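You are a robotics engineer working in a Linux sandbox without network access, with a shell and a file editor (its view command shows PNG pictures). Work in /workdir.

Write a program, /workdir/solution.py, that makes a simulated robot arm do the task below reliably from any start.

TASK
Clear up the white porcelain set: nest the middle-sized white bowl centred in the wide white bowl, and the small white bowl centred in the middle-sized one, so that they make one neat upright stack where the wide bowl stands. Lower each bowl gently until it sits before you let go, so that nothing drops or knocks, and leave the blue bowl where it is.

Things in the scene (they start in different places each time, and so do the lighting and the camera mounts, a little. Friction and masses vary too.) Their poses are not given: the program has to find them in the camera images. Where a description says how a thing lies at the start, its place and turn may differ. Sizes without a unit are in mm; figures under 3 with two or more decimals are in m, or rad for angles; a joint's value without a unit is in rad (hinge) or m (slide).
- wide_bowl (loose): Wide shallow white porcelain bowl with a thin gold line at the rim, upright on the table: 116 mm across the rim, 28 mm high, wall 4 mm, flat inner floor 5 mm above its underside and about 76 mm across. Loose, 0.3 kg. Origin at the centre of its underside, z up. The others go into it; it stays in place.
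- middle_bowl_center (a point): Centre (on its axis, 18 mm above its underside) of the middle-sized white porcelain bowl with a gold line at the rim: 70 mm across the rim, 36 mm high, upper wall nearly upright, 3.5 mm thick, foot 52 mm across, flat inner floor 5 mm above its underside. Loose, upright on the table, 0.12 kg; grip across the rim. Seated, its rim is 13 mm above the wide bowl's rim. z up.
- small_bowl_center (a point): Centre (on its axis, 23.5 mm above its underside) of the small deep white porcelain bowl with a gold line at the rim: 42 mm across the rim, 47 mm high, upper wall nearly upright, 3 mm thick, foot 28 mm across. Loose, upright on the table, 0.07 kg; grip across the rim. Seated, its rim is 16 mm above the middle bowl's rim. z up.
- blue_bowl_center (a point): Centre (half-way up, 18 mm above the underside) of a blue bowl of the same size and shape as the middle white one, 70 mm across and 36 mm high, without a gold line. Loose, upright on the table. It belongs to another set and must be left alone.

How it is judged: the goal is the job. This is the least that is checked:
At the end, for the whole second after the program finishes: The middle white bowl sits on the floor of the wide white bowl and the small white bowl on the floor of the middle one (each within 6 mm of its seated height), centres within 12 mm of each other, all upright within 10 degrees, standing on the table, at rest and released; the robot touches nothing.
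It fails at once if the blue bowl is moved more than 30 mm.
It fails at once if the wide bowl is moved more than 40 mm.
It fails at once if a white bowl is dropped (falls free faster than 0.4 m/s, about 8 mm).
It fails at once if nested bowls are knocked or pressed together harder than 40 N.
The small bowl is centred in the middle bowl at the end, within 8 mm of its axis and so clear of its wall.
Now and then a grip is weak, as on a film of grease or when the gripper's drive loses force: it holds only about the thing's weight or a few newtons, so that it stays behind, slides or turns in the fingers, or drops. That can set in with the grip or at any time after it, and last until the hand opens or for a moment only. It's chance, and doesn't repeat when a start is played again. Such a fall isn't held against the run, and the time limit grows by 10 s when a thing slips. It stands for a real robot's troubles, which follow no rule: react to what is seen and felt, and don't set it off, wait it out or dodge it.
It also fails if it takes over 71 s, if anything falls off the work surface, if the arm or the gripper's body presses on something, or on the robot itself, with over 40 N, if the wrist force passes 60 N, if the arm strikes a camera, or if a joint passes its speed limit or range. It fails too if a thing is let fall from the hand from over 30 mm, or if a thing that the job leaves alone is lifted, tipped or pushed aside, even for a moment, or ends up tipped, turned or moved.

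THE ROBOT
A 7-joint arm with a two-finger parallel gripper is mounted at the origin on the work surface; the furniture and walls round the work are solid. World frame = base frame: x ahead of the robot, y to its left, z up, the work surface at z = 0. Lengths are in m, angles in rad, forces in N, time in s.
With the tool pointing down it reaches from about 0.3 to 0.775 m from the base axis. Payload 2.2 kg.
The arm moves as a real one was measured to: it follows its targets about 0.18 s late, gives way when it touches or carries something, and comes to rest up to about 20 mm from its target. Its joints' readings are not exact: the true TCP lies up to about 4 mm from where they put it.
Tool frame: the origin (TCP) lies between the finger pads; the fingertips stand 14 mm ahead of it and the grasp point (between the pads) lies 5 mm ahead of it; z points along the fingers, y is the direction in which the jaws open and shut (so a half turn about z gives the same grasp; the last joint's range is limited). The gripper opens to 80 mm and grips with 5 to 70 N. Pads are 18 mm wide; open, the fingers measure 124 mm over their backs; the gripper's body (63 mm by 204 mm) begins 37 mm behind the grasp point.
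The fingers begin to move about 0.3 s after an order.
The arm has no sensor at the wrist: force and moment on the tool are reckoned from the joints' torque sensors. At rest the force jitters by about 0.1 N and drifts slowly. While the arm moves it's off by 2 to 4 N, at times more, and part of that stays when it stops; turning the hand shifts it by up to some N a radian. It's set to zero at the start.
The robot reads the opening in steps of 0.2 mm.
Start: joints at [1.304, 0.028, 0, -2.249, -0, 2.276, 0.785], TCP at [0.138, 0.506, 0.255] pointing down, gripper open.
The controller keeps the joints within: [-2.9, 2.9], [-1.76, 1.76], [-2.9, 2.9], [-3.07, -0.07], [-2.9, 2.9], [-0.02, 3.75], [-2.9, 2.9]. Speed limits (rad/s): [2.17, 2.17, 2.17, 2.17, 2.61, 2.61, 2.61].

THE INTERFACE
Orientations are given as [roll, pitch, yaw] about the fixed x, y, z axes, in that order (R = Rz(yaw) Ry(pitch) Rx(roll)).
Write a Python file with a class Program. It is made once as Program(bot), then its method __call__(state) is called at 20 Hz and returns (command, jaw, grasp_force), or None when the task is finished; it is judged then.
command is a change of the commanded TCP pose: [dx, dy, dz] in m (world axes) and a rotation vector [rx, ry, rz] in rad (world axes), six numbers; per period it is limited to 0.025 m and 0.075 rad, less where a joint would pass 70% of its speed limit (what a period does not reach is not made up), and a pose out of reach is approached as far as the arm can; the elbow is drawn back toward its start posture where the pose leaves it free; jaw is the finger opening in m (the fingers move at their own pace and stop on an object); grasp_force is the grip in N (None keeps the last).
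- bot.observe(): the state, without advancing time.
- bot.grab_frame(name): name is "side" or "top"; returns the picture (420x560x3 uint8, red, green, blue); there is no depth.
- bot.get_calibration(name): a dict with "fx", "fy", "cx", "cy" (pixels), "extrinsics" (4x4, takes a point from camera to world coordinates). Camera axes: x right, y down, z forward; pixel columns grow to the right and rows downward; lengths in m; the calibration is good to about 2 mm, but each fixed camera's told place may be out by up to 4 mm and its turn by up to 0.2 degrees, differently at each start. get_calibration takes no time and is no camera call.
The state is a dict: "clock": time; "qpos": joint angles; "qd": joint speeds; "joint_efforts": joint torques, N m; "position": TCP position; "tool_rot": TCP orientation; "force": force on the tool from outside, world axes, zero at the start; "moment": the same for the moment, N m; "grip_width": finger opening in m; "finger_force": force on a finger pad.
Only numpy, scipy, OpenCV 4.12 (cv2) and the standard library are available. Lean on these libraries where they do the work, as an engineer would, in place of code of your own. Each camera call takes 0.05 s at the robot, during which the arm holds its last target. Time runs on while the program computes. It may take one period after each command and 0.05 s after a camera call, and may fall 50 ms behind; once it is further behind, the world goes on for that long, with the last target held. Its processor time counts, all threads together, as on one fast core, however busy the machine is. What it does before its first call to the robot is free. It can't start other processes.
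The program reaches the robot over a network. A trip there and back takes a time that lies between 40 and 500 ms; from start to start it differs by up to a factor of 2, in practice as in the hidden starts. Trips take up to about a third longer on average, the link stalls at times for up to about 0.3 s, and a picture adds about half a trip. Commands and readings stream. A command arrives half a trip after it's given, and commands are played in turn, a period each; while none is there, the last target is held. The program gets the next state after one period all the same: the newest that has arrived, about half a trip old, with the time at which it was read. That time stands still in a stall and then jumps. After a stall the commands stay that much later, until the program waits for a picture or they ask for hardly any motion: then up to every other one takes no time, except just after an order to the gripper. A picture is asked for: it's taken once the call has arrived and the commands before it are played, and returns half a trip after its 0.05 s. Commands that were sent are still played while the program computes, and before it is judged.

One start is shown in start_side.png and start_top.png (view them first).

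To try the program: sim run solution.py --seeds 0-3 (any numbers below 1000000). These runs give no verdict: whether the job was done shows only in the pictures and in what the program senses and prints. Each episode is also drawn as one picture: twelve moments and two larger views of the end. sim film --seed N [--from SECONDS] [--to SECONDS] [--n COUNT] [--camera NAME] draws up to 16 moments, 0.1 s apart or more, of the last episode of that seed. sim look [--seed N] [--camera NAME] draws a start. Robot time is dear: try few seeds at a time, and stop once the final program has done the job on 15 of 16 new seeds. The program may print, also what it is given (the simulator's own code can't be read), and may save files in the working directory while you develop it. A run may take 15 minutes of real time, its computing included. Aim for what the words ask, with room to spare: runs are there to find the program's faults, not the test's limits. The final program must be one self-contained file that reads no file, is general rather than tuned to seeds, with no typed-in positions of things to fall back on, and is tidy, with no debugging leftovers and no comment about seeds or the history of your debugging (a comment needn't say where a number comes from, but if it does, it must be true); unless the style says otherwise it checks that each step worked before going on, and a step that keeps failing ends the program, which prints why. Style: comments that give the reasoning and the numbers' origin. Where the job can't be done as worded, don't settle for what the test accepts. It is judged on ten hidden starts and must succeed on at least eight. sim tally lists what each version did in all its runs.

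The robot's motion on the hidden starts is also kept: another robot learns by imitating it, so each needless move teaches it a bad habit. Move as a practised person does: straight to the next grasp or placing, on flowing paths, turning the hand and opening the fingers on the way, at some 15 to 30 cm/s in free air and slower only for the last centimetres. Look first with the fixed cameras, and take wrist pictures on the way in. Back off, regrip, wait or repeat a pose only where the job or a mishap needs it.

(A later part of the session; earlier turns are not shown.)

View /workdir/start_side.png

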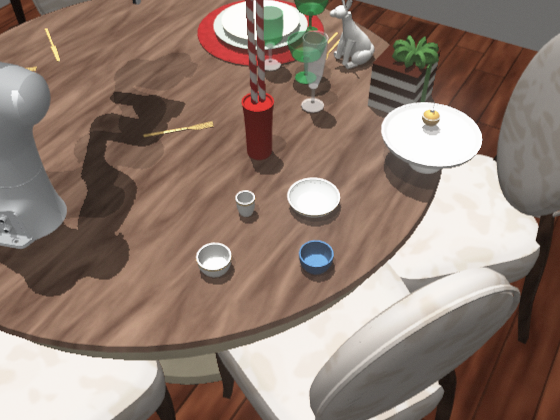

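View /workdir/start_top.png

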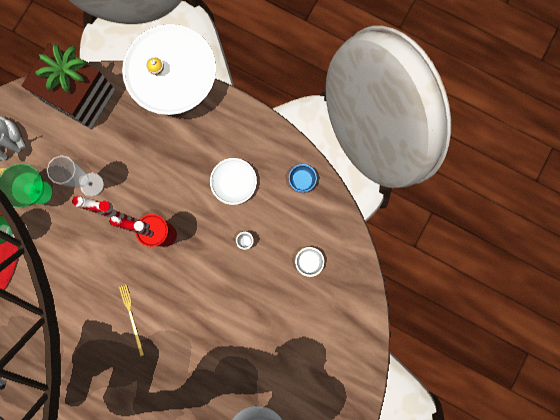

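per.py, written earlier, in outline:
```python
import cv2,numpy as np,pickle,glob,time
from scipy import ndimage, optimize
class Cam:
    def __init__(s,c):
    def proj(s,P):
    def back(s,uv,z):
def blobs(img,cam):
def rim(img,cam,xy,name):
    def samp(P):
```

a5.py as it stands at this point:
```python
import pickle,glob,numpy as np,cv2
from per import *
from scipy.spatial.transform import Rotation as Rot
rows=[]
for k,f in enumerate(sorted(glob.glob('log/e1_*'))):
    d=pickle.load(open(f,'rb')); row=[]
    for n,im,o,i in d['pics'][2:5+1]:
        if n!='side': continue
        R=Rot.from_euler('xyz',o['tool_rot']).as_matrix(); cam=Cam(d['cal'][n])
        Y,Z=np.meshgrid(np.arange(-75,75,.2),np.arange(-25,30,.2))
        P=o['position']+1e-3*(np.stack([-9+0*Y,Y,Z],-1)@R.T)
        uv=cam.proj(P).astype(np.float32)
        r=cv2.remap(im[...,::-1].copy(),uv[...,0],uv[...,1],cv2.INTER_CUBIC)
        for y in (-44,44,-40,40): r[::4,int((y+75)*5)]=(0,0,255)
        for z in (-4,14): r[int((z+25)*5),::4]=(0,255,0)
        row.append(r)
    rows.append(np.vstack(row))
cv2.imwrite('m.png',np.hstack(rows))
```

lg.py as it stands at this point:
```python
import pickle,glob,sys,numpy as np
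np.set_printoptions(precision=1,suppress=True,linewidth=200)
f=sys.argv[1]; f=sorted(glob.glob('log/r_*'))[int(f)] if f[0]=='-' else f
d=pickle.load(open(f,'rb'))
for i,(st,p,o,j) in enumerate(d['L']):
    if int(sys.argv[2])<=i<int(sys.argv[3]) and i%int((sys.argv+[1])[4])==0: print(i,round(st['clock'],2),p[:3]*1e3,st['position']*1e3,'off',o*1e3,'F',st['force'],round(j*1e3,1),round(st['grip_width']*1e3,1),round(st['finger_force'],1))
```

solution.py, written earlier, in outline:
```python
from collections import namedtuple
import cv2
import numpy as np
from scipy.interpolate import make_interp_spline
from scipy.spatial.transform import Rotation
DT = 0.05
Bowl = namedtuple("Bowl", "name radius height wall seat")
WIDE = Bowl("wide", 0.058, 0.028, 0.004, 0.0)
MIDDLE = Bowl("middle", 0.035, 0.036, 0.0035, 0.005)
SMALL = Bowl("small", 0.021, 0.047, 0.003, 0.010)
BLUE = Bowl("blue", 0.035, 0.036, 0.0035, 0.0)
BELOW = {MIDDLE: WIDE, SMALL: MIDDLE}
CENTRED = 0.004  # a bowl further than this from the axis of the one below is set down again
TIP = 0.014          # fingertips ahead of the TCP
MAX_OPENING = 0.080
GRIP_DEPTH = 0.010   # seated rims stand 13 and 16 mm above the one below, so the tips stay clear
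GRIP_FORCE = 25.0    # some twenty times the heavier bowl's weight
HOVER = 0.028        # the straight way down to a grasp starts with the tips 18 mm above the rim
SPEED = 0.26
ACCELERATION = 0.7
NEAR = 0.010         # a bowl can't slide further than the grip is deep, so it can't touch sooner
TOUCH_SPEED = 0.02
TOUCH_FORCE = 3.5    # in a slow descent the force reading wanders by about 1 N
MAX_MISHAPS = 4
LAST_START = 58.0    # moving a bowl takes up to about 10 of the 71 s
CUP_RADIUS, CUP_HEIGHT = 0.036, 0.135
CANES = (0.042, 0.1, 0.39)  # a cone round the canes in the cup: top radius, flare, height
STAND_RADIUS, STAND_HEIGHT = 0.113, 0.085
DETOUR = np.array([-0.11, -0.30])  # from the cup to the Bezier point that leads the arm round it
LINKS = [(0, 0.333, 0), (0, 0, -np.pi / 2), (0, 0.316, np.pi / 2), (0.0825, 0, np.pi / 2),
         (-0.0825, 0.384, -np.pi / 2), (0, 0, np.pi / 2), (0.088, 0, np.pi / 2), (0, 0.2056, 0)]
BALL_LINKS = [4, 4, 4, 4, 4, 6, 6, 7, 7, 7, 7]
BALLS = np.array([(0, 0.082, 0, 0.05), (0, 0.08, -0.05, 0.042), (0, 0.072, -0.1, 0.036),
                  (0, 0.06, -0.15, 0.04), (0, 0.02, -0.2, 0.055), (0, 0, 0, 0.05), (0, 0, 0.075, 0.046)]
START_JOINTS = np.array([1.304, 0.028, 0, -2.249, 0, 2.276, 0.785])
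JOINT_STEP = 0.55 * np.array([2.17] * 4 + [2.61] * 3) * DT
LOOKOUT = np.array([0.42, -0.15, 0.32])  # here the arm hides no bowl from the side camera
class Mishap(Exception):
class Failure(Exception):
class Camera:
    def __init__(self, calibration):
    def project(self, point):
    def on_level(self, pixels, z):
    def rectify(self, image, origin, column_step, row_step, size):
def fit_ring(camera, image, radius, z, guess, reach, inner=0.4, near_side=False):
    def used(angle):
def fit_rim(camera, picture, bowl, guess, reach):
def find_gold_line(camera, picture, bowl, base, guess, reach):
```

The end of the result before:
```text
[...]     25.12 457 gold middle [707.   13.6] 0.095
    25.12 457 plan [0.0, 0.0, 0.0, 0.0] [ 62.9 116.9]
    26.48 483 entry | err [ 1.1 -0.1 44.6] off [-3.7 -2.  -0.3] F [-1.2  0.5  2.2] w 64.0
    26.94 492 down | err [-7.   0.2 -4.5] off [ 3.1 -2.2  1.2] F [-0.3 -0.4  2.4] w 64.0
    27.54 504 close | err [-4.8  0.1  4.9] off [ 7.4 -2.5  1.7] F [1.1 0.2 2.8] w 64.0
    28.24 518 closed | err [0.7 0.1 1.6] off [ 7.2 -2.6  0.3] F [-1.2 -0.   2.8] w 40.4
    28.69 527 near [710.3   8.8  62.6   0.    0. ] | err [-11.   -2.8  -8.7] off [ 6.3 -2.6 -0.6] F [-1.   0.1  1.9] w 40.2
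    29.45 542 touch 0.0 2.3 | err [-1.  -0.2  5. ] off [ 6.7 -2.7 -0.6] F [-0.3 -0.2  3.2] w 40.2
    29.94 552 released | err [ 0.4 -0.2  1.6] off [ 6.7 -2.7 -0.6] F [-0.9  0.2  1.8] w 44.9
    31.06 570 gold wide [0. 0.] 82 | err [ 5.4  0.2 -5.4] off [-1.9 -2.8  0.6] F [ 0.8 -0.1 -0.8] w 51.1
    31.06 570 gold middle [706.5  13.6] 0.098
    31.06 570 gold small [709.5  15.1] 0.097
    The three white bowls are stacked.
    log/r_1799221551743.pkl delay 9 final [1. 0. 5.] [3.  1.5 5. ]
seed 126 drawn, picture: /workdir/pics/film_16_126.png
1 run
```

```bash
cd /workdir; cat > probe_tail.py <<'E'
_D=Program
class Program(_D):
    def job(s):
        s.survey(); arm=s.arm
        G=[np.array([x,y]) for x in np.arange(.42,.66,.02) for y in np.arange(-.16,.04,.02)]
        p=max(G,key=lambda g:min(np.hypot((g-s.target(b))[0]*.7,(g-s.target(b))[1])-b.radius for b in s.where))
        h=np.r_[p,.065,0,0]
        yield from s.follow(timed(s.route(arm.pose,h,0,.003,TIP,.06,s.where)))
        yield from s.wait(lambda:False,.6)
        note('shift',finger_shift(s.side,s.picture('side'),arm.state)); s.picture('top')
        yield from s.follow(timed(np.linspace(h,raised(h,-.04),30),.015,.06))
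        f0=[]
        while True:
            f0.append(arm.state['force'][2])
            if len(f0)>8 and f0[-1]>np.median(f0[:8])+4: break
            yield from s.follow([raised(arm.pose,-.0007)],(1,1,0))
        note('table',arm.state['position'],arm.state['tool_rot'])
        note('shift',finger_shift(s.side,s.picture('side'),arm.state))
        yield from s.follow(timed(np.linspace(arm.pose,h,30),0,.1))
        g=h+[0,0,0,0,.3]
        yield from s.follow(timed(np.linspace(h,g,30)))
        yield from s.wait(lambda:False,.6)
        note('shift lean',finger_shift(s.side,s.picture('side'),arm.state))
E
cat solution.py dbg_tail.py probe_tail.py > probe.py; sim run probe.py --seeds 1-4 | grep -v "gold\|drawn" | cut -c1-130
```

```text
seed 1: ran (11.92 s, 0.06 s of it while the program computed)
  peaks (forces smoothed over 0.04 s; joint_speed as a share of its limit): {'wrist_N': 7.05, 'joint_speed': 0.44}
  printed:
    0.42 0 survey [ 5.  -7.5] [484.8 225.2] [879.3 196.1]
    5.37 93 fingers 0.71
    5.37 93 shift [2.1 1.9] | err [ 0.3 -0.1 -2.7] off [ 4.  -2.8  2.9] F [0.5 3.5 1.3] w 79.9
    7.83 137 table [ 660.  -159.8   13.3] [-3129.7    -5.8  1584.2] | err [0.  0.2 7.9] off [ 8.4 -4.4  2.4] F [-0.3  3.1  9. ] w 
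    8.1 137 fingers 0.63
    8.1 137 shift [ 2.4 -2.5] | err [0.1 0.1 7.9] off [ 8.4 -4.4  2.4] F [-0.6  2.9  8.2] w 80.1
    10.55 181 fingers 0.66
    10.55 181 shift lean [3.7 4.4] | err [-2.3  3.4  2.1] off [ 4.3 -0.2  2.2] F [1.9 0.6 0.3] w 79.9
    log/r_1799221631324.pkl delay 8 final [  61. -201.    0.] [136.  17.   0.]
seed 2: ran (10.52 s, 0.09 s of it while the program computed)
  peaks (forces smoothed over 0.04 s; joint_speed as a share of its limit): {'wrist_N': 16.62, 'joint_speed': 0.64}
  printed:
    0.3 0 survey [-1.7  3.5] [490.8 222.9] [885.1 193.4]
    4.47 78 fingers 0.69
    4.47 78 shift [-0.1  9.1] | err [-0.8 -0.5  0.5] off [ 6.1 -2.9 -0.7] F [1.5 0.5 3.1] w 79.9
    6.63 118 table [419.9 -60.3  13.7] [-3132.3    -0.9  1582.7] | err [-0.1 -0.3  5.5] off [ 7.8 -1.7 -2.4] F [-4.5 -1.1 11.5] w 
    6.8 118 fingers 0.74
    6.8 118 shift [0.  6.6] | err [ 0.  -0.4  5.4] off [ 7.8 -1.7 -2.4] F [-9.1  0.4 16.2] w 79.9
    9.18 162 fingers 0.62
    9.18 162 shift lean [1.  8.1] | err [-0.2  0.6  2. ] off [ 3.7 -1.   3.2] F [ 1.  -2.2 -0.8] w 79.9
    log/r_1799221629065.pkl delay 7 final [-195.2  -30.4    0. ] [  88.3 -208.     0. ]
seed 3: ran (10.53 s, 0.11 s of it while the program computed)
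  peaks (forces smoothed over 0.04 s; joint_speed as a share of its limit): {'wrist_N': 17.05, 'joint_speed': 0.61}
  printed:
    0.29 0 survey [ 2.  -0.8] [486.9 218.1] [881.7 187.4]
    4.34 75 fingers 0.77
    4.34 75 shift [ 1.  -0.4] | err [-0.6 -0.4  0.9] off [ 6.2 -1.6 -0.1] F [-3.4  0.1 -1.9] w 79.9
    6.52 115 table [420.1  18.9  13.7] [-3133.4     1.3  1580.7] | err [ 0.1 -1.1  5.5] off [ 7.6 -0.3 -2.8] F [-5.7 -0.1  8.9] w 
    6.71 115 fingers 0.66
    6.71 115 shift [ 1.7 -2.4] | err [ 0.1 -1.1  5.5] off [ 7.6 -0.3 -2.8] F [-8.6  0.2 14.8] w 79.9
    9.18 160 fingers 0.61
    9.18 160 shift lean [ 1.1 -1.1] | err [-0.9  2.   3.2] off [4.2 1.2 3.4] F [-1.1 -0.8 -2.9] w 79.9
    log/r_1799221628963.pkl delay 7 final [ -90.6 -140.     0. ] [103.1  20.5   0. ]
seed 4: ran (11.74 s, 0.07 s of it while the program computed)
  peaks (forces smoothed over 0.04 s; joint_speed as a share of its limit): {'wrist_N': 9.86, 'joint_speed': 0.44}
  printed:
    0.28 0 survey [ 3.  -3.3] [484.2 221.4] [875.2 190.6]
    5.36 93 fingers 0.63
    5.36 93 shift [-2.4  3.1] | err [ 0.9 -0.6 -2.9] off [ 6.6 -4.2  0.6] F [ 2.1  1.3 -0.6] w 79.9
    7.81 139 table [ 660.1 -159.9   13.3] [-3129.3    -5.4  1582.7] | err [0.1 0.1 9.3] off [ 8.3 -4.5  1.3] F [1.3 0.1 6.7] w 80.
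    7.99 139 fingers 0.68
    7.99 139 shift [-2.  -0.9] | err [0.1 0.1 9.2] off [ 8.3 -4.5  1.3] F [0.4 0.6 9. ] w 80.1
    10.41 184 fingers 0.45
    10.41 184 shift lean [-0.8  4.2] | err [-1.   2.7 -0.5] off [ 5.6 -1.7  1.1] F [ 1.5 -0.8  0.5] w 79.9
    log/r_1799221631209.pkl delay 7 final [-104.2 -181.7    0. ] [86.8 62.3  0. ]
4 run
```

```bash
cd /workdir; cat > a5.py <<'E'
import pickle,glob,numpy as np,cv2
from per import *
from scipy.spatial.transform import Rotation as Rot
rows=[]
for k,f in enumerate(sorted(glob.glob('log/r_*'))[-4:]):
    d=pickle.load(open(f,'rb')); row=[]
    for p in d['pics'][2:]:
        n,im,o=p['n'],p['im'],p['st']
        if n!='side': continue
        R=Rot.from_euler('xyz',o['tool_rot']).as_matrix(); cam=Cam(d['cal'][n])
        Y,Z=np.meshgrid(np.arange(-110,110,1/3),np.arange(-45,30,1/3))
        P=o['position']+1e-3*(np.stack([-9+0*Y,Y,Z],-1)@R.T)
        uv=cam.proj(P).astype(np.float32)
        r=cv2.remap(im[...,::-1].copy(),uv[...,0],uv[...,1],cv2.INTER_CUBIC)
        for y in (-48,48): r[::4,int((y+110)*3)]=(0,0,255)
        for z in (-20,14): r[int((z+45)*3),::4]=(0,255,0)
        row.append(r)
    rows.append(np.hstack(row))
cv2.imwrite('m.png',np.vstack(rows))
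E
python3 a5.py; python3 lg.py -1 105 150
```

View /workdir/m.png

```text
105 6.22 [ 660.  -160.    30.6] [ 659.  -159.    57.6] off [ 4.1 -3.6  3. ] F [0.4 2.5 2.8] 80.0 79.9 0.0
106 6.28 [ 660. -160.   28.] [ 657.7 -159.    54.4] off [ 4.9 -3.7  2.8] F [-0.2  2.9  2. ] 80.0 79.9 0.0
107 6.33 [ 660.  -160.    26.2] [ 656.5 -159.    51.6] off [ 5.8 -3.8  2.6] F [-0.3  3.1  2.1] 80.0 79.9 0.0
108 6.36 [ 660. -160.   25.] [ 656.  -159.    50.1] off [ 6.5 -3.9  2.4] F [-0.3  2.8  1.9] 80.0 79.9 0.0
109 6.43 [ 660.  -160.    24.3] [ 654.9 -159.1   45.5] off [ 7.3 -4.   2.4] F [-0.3  3.2  1.8] 80.0 79.9 0.0
110 6.47 [ 660.  -160.    23.6] [ 654.6 -159.2   42.8] off [ 7.8 -4.   2.4] F [0.8 2.6 1.3] 80.0 79.9 0.0
111 6.53 [ 660.  -160.    22.9] [ 654.4 -159.3   39. ] off [ 8.3 -4.1  2.4] F [1.1 2.5 1.5] 80.0 79.9 0.0
112 6.58 [ 660.  -160.    22.2] [ 654.5 -159.3   36.4] off [ 8.6 -4.1  2.4] F [1.6 3.2 1.1] 80.0 79.9 0.0
113 6.63 [ 660.  -160.    21.5] [ 655.  -159.3   33. ] off [ 8.9 -4.2  2.4] F [2.  2.9 1.5] 80.0 79.9 0.0
114 6.68 [ 660.  -160.    20.8] [ 655.6 -159.3   30.5] off [ 9.1 -4.3  2.4] F [1.4 3.1 1.7] 80.0 79.9 0.0
115 6.73 [ 660.  -160.    20.1] [ 656.4 -159.3   28.5] off [ 9.1 -4.4  2.4] F [1.2 2.9 1.5] 80.0 79.9 0.0
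116 6.78 [ 660.  -160.    19.4] [ 657.  -159.3   27.2] off [ 9.1 -4.4  2.4] F [1.2 2.7 1.7] 80.0 79.9 0.0
117 6.83 [ 660.  -160.    18.7] [ 658.  -159.3   25.9] off [ 9.  -4.5  2.4] F [1.3 3.4 1.6] 80.0 79.9 0.0
118 6.88 [ 660. -160.   18.] [ 658.8 -159.4   25.1] off [ 8.9 -4.5  2.4] F [1.4 3.4 1.3] 80.0 79.9 0.0
119 6.92 [ 660.  -160.    17.3] [ 659.2 -159.4   24.8] off [ 8.7 -4.5  2.4] F [1.4 3.3 1.3] 80.0 79.9 0.0
120 6.98 [ 660.  -160.    16.6] [ 660.  -159.6   24.2] off [ 8.5 -4.5  2.4] F [1.9 3.5 1.6] 80.0 79.9 0.0
121 7.03 [ 660.  -160.    15.9] [ 660.3 -159.7   23.8] off [ 8.4 -4.5  2.4] F [2.  3.3 1.7] 80.0 79.9 0.0
122 7.08 [ 660.  -160.    15.2] [ 660.6 -159.8   23.3] off [ 8.3 -4.5  2.4] F [2.  2.9 1.6] 80.0 79.9 0.0
123 7.13 [ 660.  -160.    14.5] [ 660.7 -160.    22.8] off [ 8.3 -4.4  2.4] F [1.8 2.9 1.8] 80.0 79.9 0.0
124 7.18 [ 660.  -160.    13.8] [ 660.7 -160.1   22.2] off [ 8.3 -4.4  2.4] F [1.7 3.  1.5] 80.0 79.9 0.0
125 7.22 [ 660.  -160.    13.1] [ 660.6 -160.2   21.7] off [ 8.2 -4.3  2.4] F [1.9 2.7 1.7] 80.0 79.9 0.0
126 7.28 [ 660.  -160.    12.4] [ 660.5 -160.3   21. ] off [ 8.2 -4.3  2.4] F [2.  2.7 1.7] 80.0 79.9 0.0
127 7.33 [ 660.  -160.    11.7] [ 660.4 -160.3   20.3] off [ 8.3 -4.2  2.4] F [1.7 2.7 2. ] 80.0 79.9 0.0
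128 7.38 [ 660. -160.   11.] [ 660.2 -160.3   19.5] off [ 8.3 -4.2  2.4] F [1.9 2.2 2.2] 80.0 79.9 0.0
129 7.43 [ 660.  -160.    10.3] [ 660.1 -160.3   18.7] off [ 8.3 -4.2  2.4] F [1.6 2.4 2. ] 80.0 79.9 0.0
130 7.48 [ 660.  -160.     9.6] [ 660.  -160.3   18. ] off [ 8.3 -4.2  2.4] F [1.3 2.5 2. ] 80.0 79.9 0.0
131 7.53 [ 660.  -160.     8.9] [ 660.  -160.2   17.4] off [ 8.4 -4.2  2.4] F [1.1 2.4 2.3] 80.0 79.9 0.0
132 7.58 [ 660.  -160.     8.2] [ 659.9 -160.1   16.6] off [ 8.4 -4.2  2.4] F [1.3 2.4 2.3] 80.0 79.9 0.0
133 7.63 [ 660.  -160.     7.5] [ 659.9 -160.    15.9] off [ 8.4 -4.3  2.4] F [1.8 2.3 2. ] 80.0 79.9 0.0
134 7.67 [ 660.  -160.     6.8] [ 659.9 -160.    15.4] off [ 8.4 -4.3  2.4] F [1.8 2.2 2.1] 80.0 79.9 0.0
135 7.73 [ 660.  -160.     6.1] [ 659.9 -159.9   14.5] off [ 8.4 -4.3  2.4] F [2.  2.3 2.4] 80.0 79.9 0.0
136 7.76 [ 660.  -160.     5.4] [ 659.9 -159.8   14.2] off [ 8.4 -4.4  2.4] F [2.1 2.2 2.7] 80.0 79.9 0.0
137 7.83 [ 660.  -160.     6.7] [ 660.  -159.8   13.3] off [ 8.3 -4.4  0.9] F [-0.3  3.1  9. ] 80.0 79.9 3.7
138 8.15 [ 660.  -160.     8.7] [ 660.1 -159.9   13.3] off [ 8.3 -4.4 -0.5] F [-0.8  3.1  8.6] 80.0 80.1 2.9
139 8.2 [ 660.  -160.    12.6] [ 660.1 -159.9   13.2] off [ 8.3 -4.4 -1.6] F [-0.9  3.1  8.7] 80.0 80.1 3.0
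140 8.23 [ 660.  -160.    17.3] [ 660.1 -159.9   13.2] off [ 8.3 -4.4 -2.5] F [-1.   3.2  8.8] 80.0 80.1 3.0
141 8.29 [ 660.  -160.    22.1] [ 660.1 -159.9   13.2] off [ 8.3 -4.4 -3.2] F [-1.1  3.1  8.8] 80.0 80.1 3.0
142 8.35 [ 660.  -160.    26.8] [ 660.1 -159.9   13.2] off [ 8.3 -4.4 -3.7] F [-1.1  3.   8.8] 80.0 80.1 3.0
143 8.4 [ 660.  -160.    31.6] [ 660.1 -159.9   13.2] off [ 8.3 -4.5 -3.9] F [-1.1  3.1  8.9] 80.0 80.1 3.0
144 8.44 [ 660.  -160.    36.4] [ 660.1 -159.9   13.3] off [ 8.2 -4.5 -3.9] F [-1.5  3.2  8.7] 80.0 80.1 3.0
145 8.48 [ 660.  -160.    41.1] [ 660.2 -159.9   13.3] off [ 8.2 -4.5 -3.8] F [-2.   3.3  8.5] 80.0 80.1 2.9
146 8.54 [ 660.  -160.    45.9] [ 660.3 -160.    13.4] off [ 8.1 -4.5 -3.6] F [0.1 2.6 4.6] 80.0 80.1 1.0
147 8.59 [ 660.  -160.    50.7] [ 660.7 -160.1   13.8] off [ 7.7 -4.4 -3.3] F [1.4 2.3 2.2] 80.0 79.9 0.0
148 8.65 [ 660. -160.   55.] [ 661.8 -160.4   14.7] off [ 6.9 -4.2 -2.9] F [1.1 2.3 1.3] 80.0 79.9 0.0
149 8.7 [ 660.  -160.    58.6] [ 663.  -160.8   16.2] off [ 6.  -3.8 -2.5] F [0.8 2.  0.6] 80.0 79.9 0.0
```

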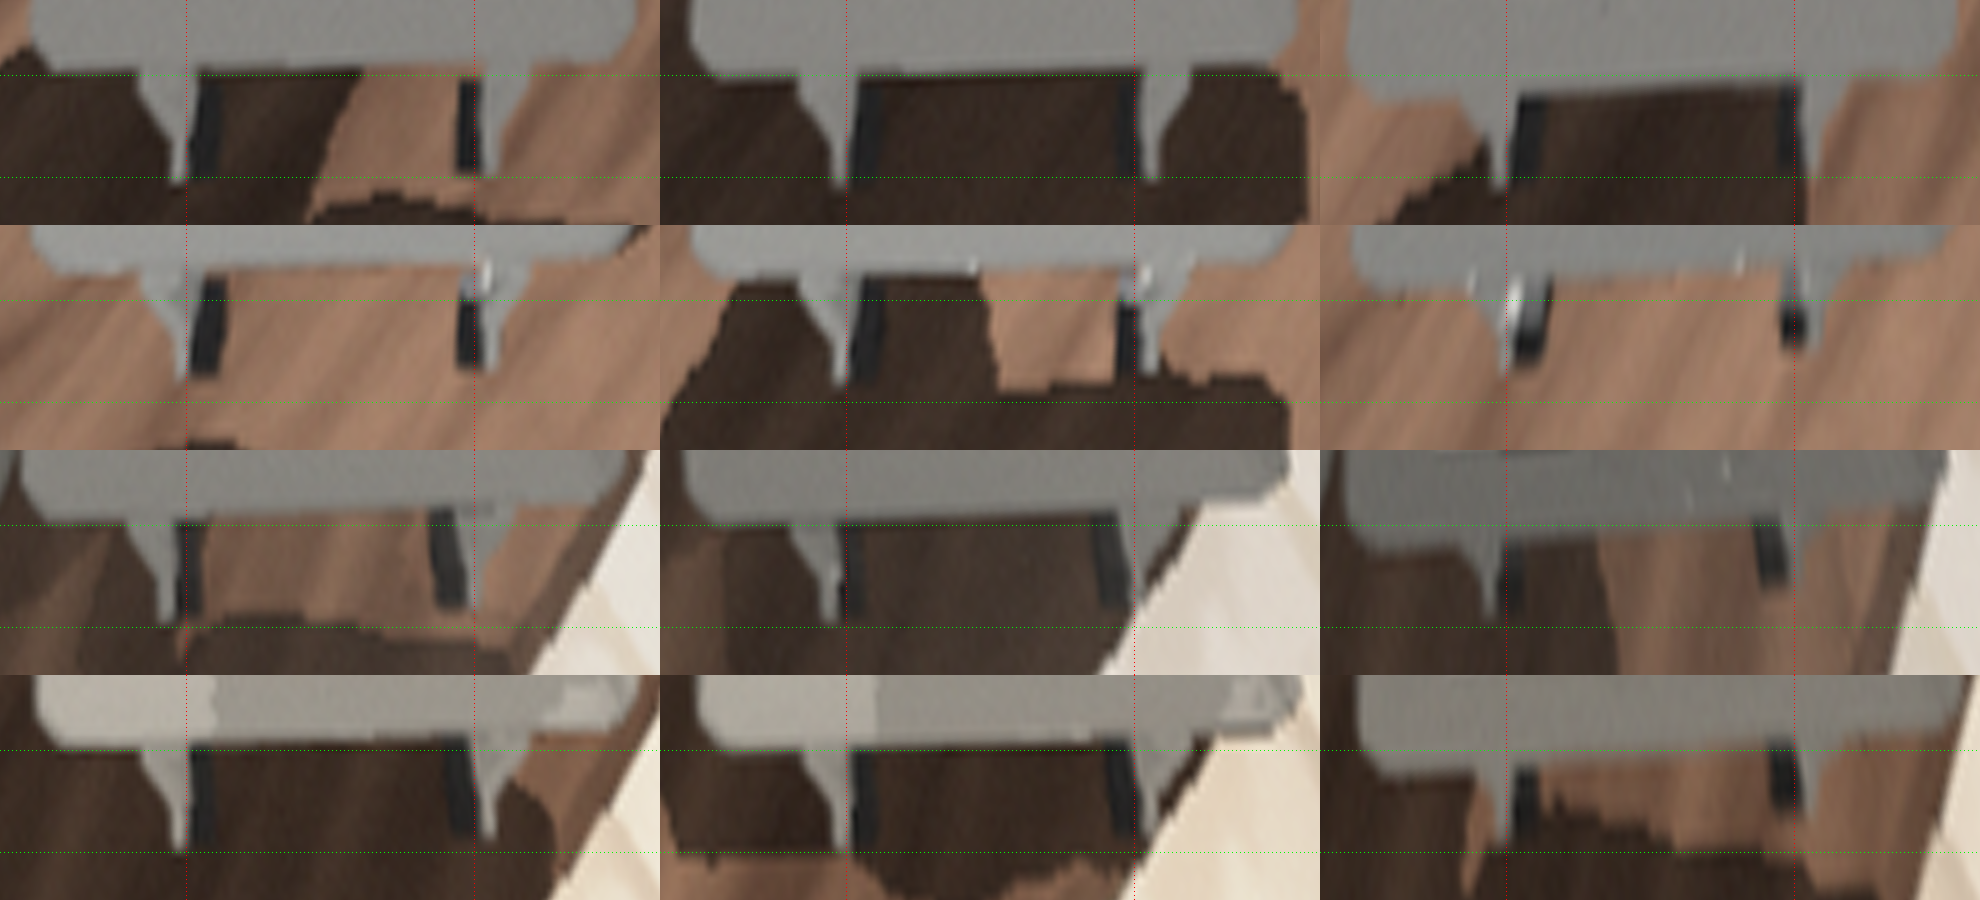

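```bash
cd /workdir; python3 - <<'E'
import pickle,glob,cv2,numpy as np
import solution as S
from scipy.spatial.transform import Rotation as Rot
fs=sorted(glob.glob('log/r_*'))
row=[]
for f,k in ((fs[-5],2),(fs[-5],5),(fs[-6],2),(fs[-8],2),(fs[-2],-1)):
    d=pickle.load(open(f,'rb')); p=d['pics'][k]; cam=S.Camera(d['cal']['side']); st=p['st']
    sh=S.finger_shift(cam,p['im'],st); R=Rot.from_euler('xyz',st['tool_rot']).as_matrix()
    u=cam.project(st['position']).astype(int)-[35,20]
    im=cv2.resize(p['im'][u[1]:u[1]+50,u[0]:u[0]+70,::-1],None,fx=9,fy=9,interpolation=cv2.INTER_CUBIC)
    for sg in (1,-1):
        for loc in ((-9,48,14),(-9,40,14),(9,40,14),(-9,48,-4),(9,48,-4)):
            q=(cam.project(st['position']+np.r_[sh,0]+R@(np.array(loc)*[1,sg,1])*1e-3)-u+.5)*9
            cv2.circle(im,tuple(map(int,q)),2,(0,0,255),-1)
    row.append(im); print(sh)
cv2.imwrite('m.png',np.vstack([np.hstack(row[:3]),np.hstack(row[3:]+[row[0]*0])]))
E
cat > fit.py <<'E'
import pickle,glob,numpy as np,solution as S
from scipy import optimize,ndimage
np.set_printoptions(precision=2,suppress=True,linewidth=200)
D=[]
for f in sorted(glob.glob('log/r_*'))[2:]:
    d=pickle.load(open(f,'rb')); L=d['L']
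    t=np.array([l[0]['clock'] for l in L]); P=np.array([l[1] for l in L]); off=np.array([l[2] for l in L]); M=np.array([l[0]['position'] for l in L])
    FF=np.array([l[0]['finger_force'] for l in L])
    q=np.array([L[0][0]['qpos']]); Q=[];Js=[]
    for p in P:
        fr=S.link_frames(q); q=q+S.joint_move(q,fr,p[None]); Q.append(q[0])
        tool, spins, pivots = fr[7], fr[:7, :, :3, 2], fr[:7, :, :3, 3]
        Js.append(np.concatenate([np.cross(spins, tool[:, :3, 3] - pivots), spins], -1).transpose(1, 2, 0)[0])
    Q=np.array(Q); Js=np.array(Js); C=P[:,:3]+off
    ok=np.ones(len(L),bool); ok[:12]=False
    for p in d['pics']: ok[max(0,p['k']-1):p['k']+10]=False
    for i in np.nonzero((np.diff(t)>.09)|(np.diff(t)<.01))[0]: ok[i:i+12]=False
    v=np.linalg.norm(np.gradient(M,axis=0),axis=1)/.05
    fast=(v>.15)&ok
    lag=min(np.arange(5,12,.25),key=lambda n:np.median(np.linalg.norm(ndimage.shift(C,(n,0),order=1,mode='nearest')-M,axis=1)[fast]))
    sh=lambda X,n=lag:ndimage.shift(X,(n,)+(0,)*(X.ndim-1),order=1,mode='nearest')
    r=sh(C)-M; vd=np.linalg.norm(np.gradient(sh(P[:,:3]),axis=0),axis=1)/.05
    ok&=(v>.012)&(vd>.012)&(v<.13)&(vd<.13)
    D.append((Q,Js,r,ok,lag,np.gradient(sh(C),axis=0)/.05,np.gradient(np.gradient(ndimage.gaussian_filter1d(sh(C),1.5,axis=0),axis=0),axis=0)/.0025,(FF>10)*1.)); print(f,lag,ok.sum())
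def states(Q,w):
    s=np.zeros(7); out=[]
    for dq in np.diff(Q,axis=0,prepend=Q[:1]):
        s=np.clip(s+dq/w,-1,1); out.append(s)
    return np.array(out)
KQ=np.array([40,30,50,25,35,25,10.])
for w in (.001,.003,.006):
    X=[np.concatenate(x) for x in zip(*[(ndimage.shift(states(Q,w),(lag,0),order=1,mode='nearest')[ok],ndimage.shift(J,(round(lag),0,0),order=0,mode='nearest')[ok],r[ok],v[ok],a[ok],h[ok]) for Q,J,r,ok,lag,v,a,h in D])]
    s,J,r,v,a,h=X
    def model(p):
        K=np.diag(KQ*p[7])+J.mT@np.diag([p[8]*400]*3+[p[9]*15]*3)@J
        tau=s*p[:7]+J[:,2]*(p[10]*h)[:,None]
        return (J@np.linalg.solve(K,tau[...,None]))[:,:3,0]+p[11:14]*1e-3+v*p[14]+a*p[15:18]
    def res(p): return np.r_[(model(p)-r).ravel()*1e3,(p[7]-1)*100]
    o=optimize.least_squares(res,np.r_[np.ones(10),1,np.zeros(7)],loss='soft_l1',f_scale=1.5)
    print(w,o.x,'raw',r.std(0)*1e3,'res',(model(o.x)-r).std(0)*1e3,np.median(abs(model(o.x)-r),0)*1e3)
    def model2(p): return (J@(s*p[:7]*1e-3)[...,None])[:,:3,0]+p[7:10]*1e-3+v*p[10]+a*p[11:14]
    o=optimize.least_squares(lambda p:(model2(p)-r).ravel()*1e3,np.zeros(14),loss='soft_l1',f_scale=1.5); print('  diag',o.x,(model2(o.x)-r).std(0)*1e3,np.median(abs(model2(o.x)-r),0)*1e3)
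E
python3 fit.py
```

View /workdir/m.png

```text
[0.00252332 0.01377185]
[-0.0033187   0.00278461]
[-0.00271443  0.00985493]
[0.00068072 0.01239751]
[-0.00075307  0.0041579 ]
log/r_1799220986672.pkl 7.5 94
log/r_1799221044902.pkl 6.75 63
log/r_1799221471067.pkl 6.75 161
log/r_1799221551743.pkl 9.25 150
log/r_1799221628963.pkl 7.0 28
log/r_1799221629065.pkl 6.5 37
log/r_1799221631209.pkl 7.0 36
log/r_1799221631324.pkl 8.5 45
0.001 [ 0.    0.84  0.11  1.57  1.75  0.33  1.98  1.    1.51  0.02  1.83  2.95 -1.96  2.52 -0.01 -0.   -0.   -0.01] raw [5.58 2.08 5.93] res [3.72 1.88 5.23] [1.19 0.87 1.91]
  diag [-0.83  4.85 -1.93  8.76 -2.01  7.59 80.24  3.59 -1.31  2.12  0.04 -0.   -0.   -0.01] [3.61 2.3  5.54] [1.5  1.02 2.68]
0.003 [ 1.15  1.62  1.19  3.53  4.75  0.76  0.43  1.    4.36  1.57  4.02  2.76 -1.86  2.63 -0.01 -0.   -0.   -0.  ] raw [5.58 2.08 5.93] res [3.47 1.89 5.09] [1.25 0.82 1.86]
  diag [-0.5   4.61 -1.68  8.81 -1.22  7.88 80.18  3.49 -1.31  2.04  0.04 -0.   -0.   -0.01] [3.41 2.34 5.67] [1.49 1.06 2.75]
0.006 [ 0.53  1.36  0.49  2.79  4.48  0.73  0.52  1.    2.91  1.27  3.08  2.47 -1.86  2.63 -0.01 -0.   -0.   -0.  ] raw [5.58 2.08 5.93] res [3.18 1.77 5.05] [1.09 0.73 1.69]
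  diag [ -0.16   5.24  -1.71   9.77  -2.01   7.93 111.56   3.34  -1.34   2.     0.04  -0.    -0.    -0.01] [3.14 2.28 5.79] [1.4  1.02 2.85]
```

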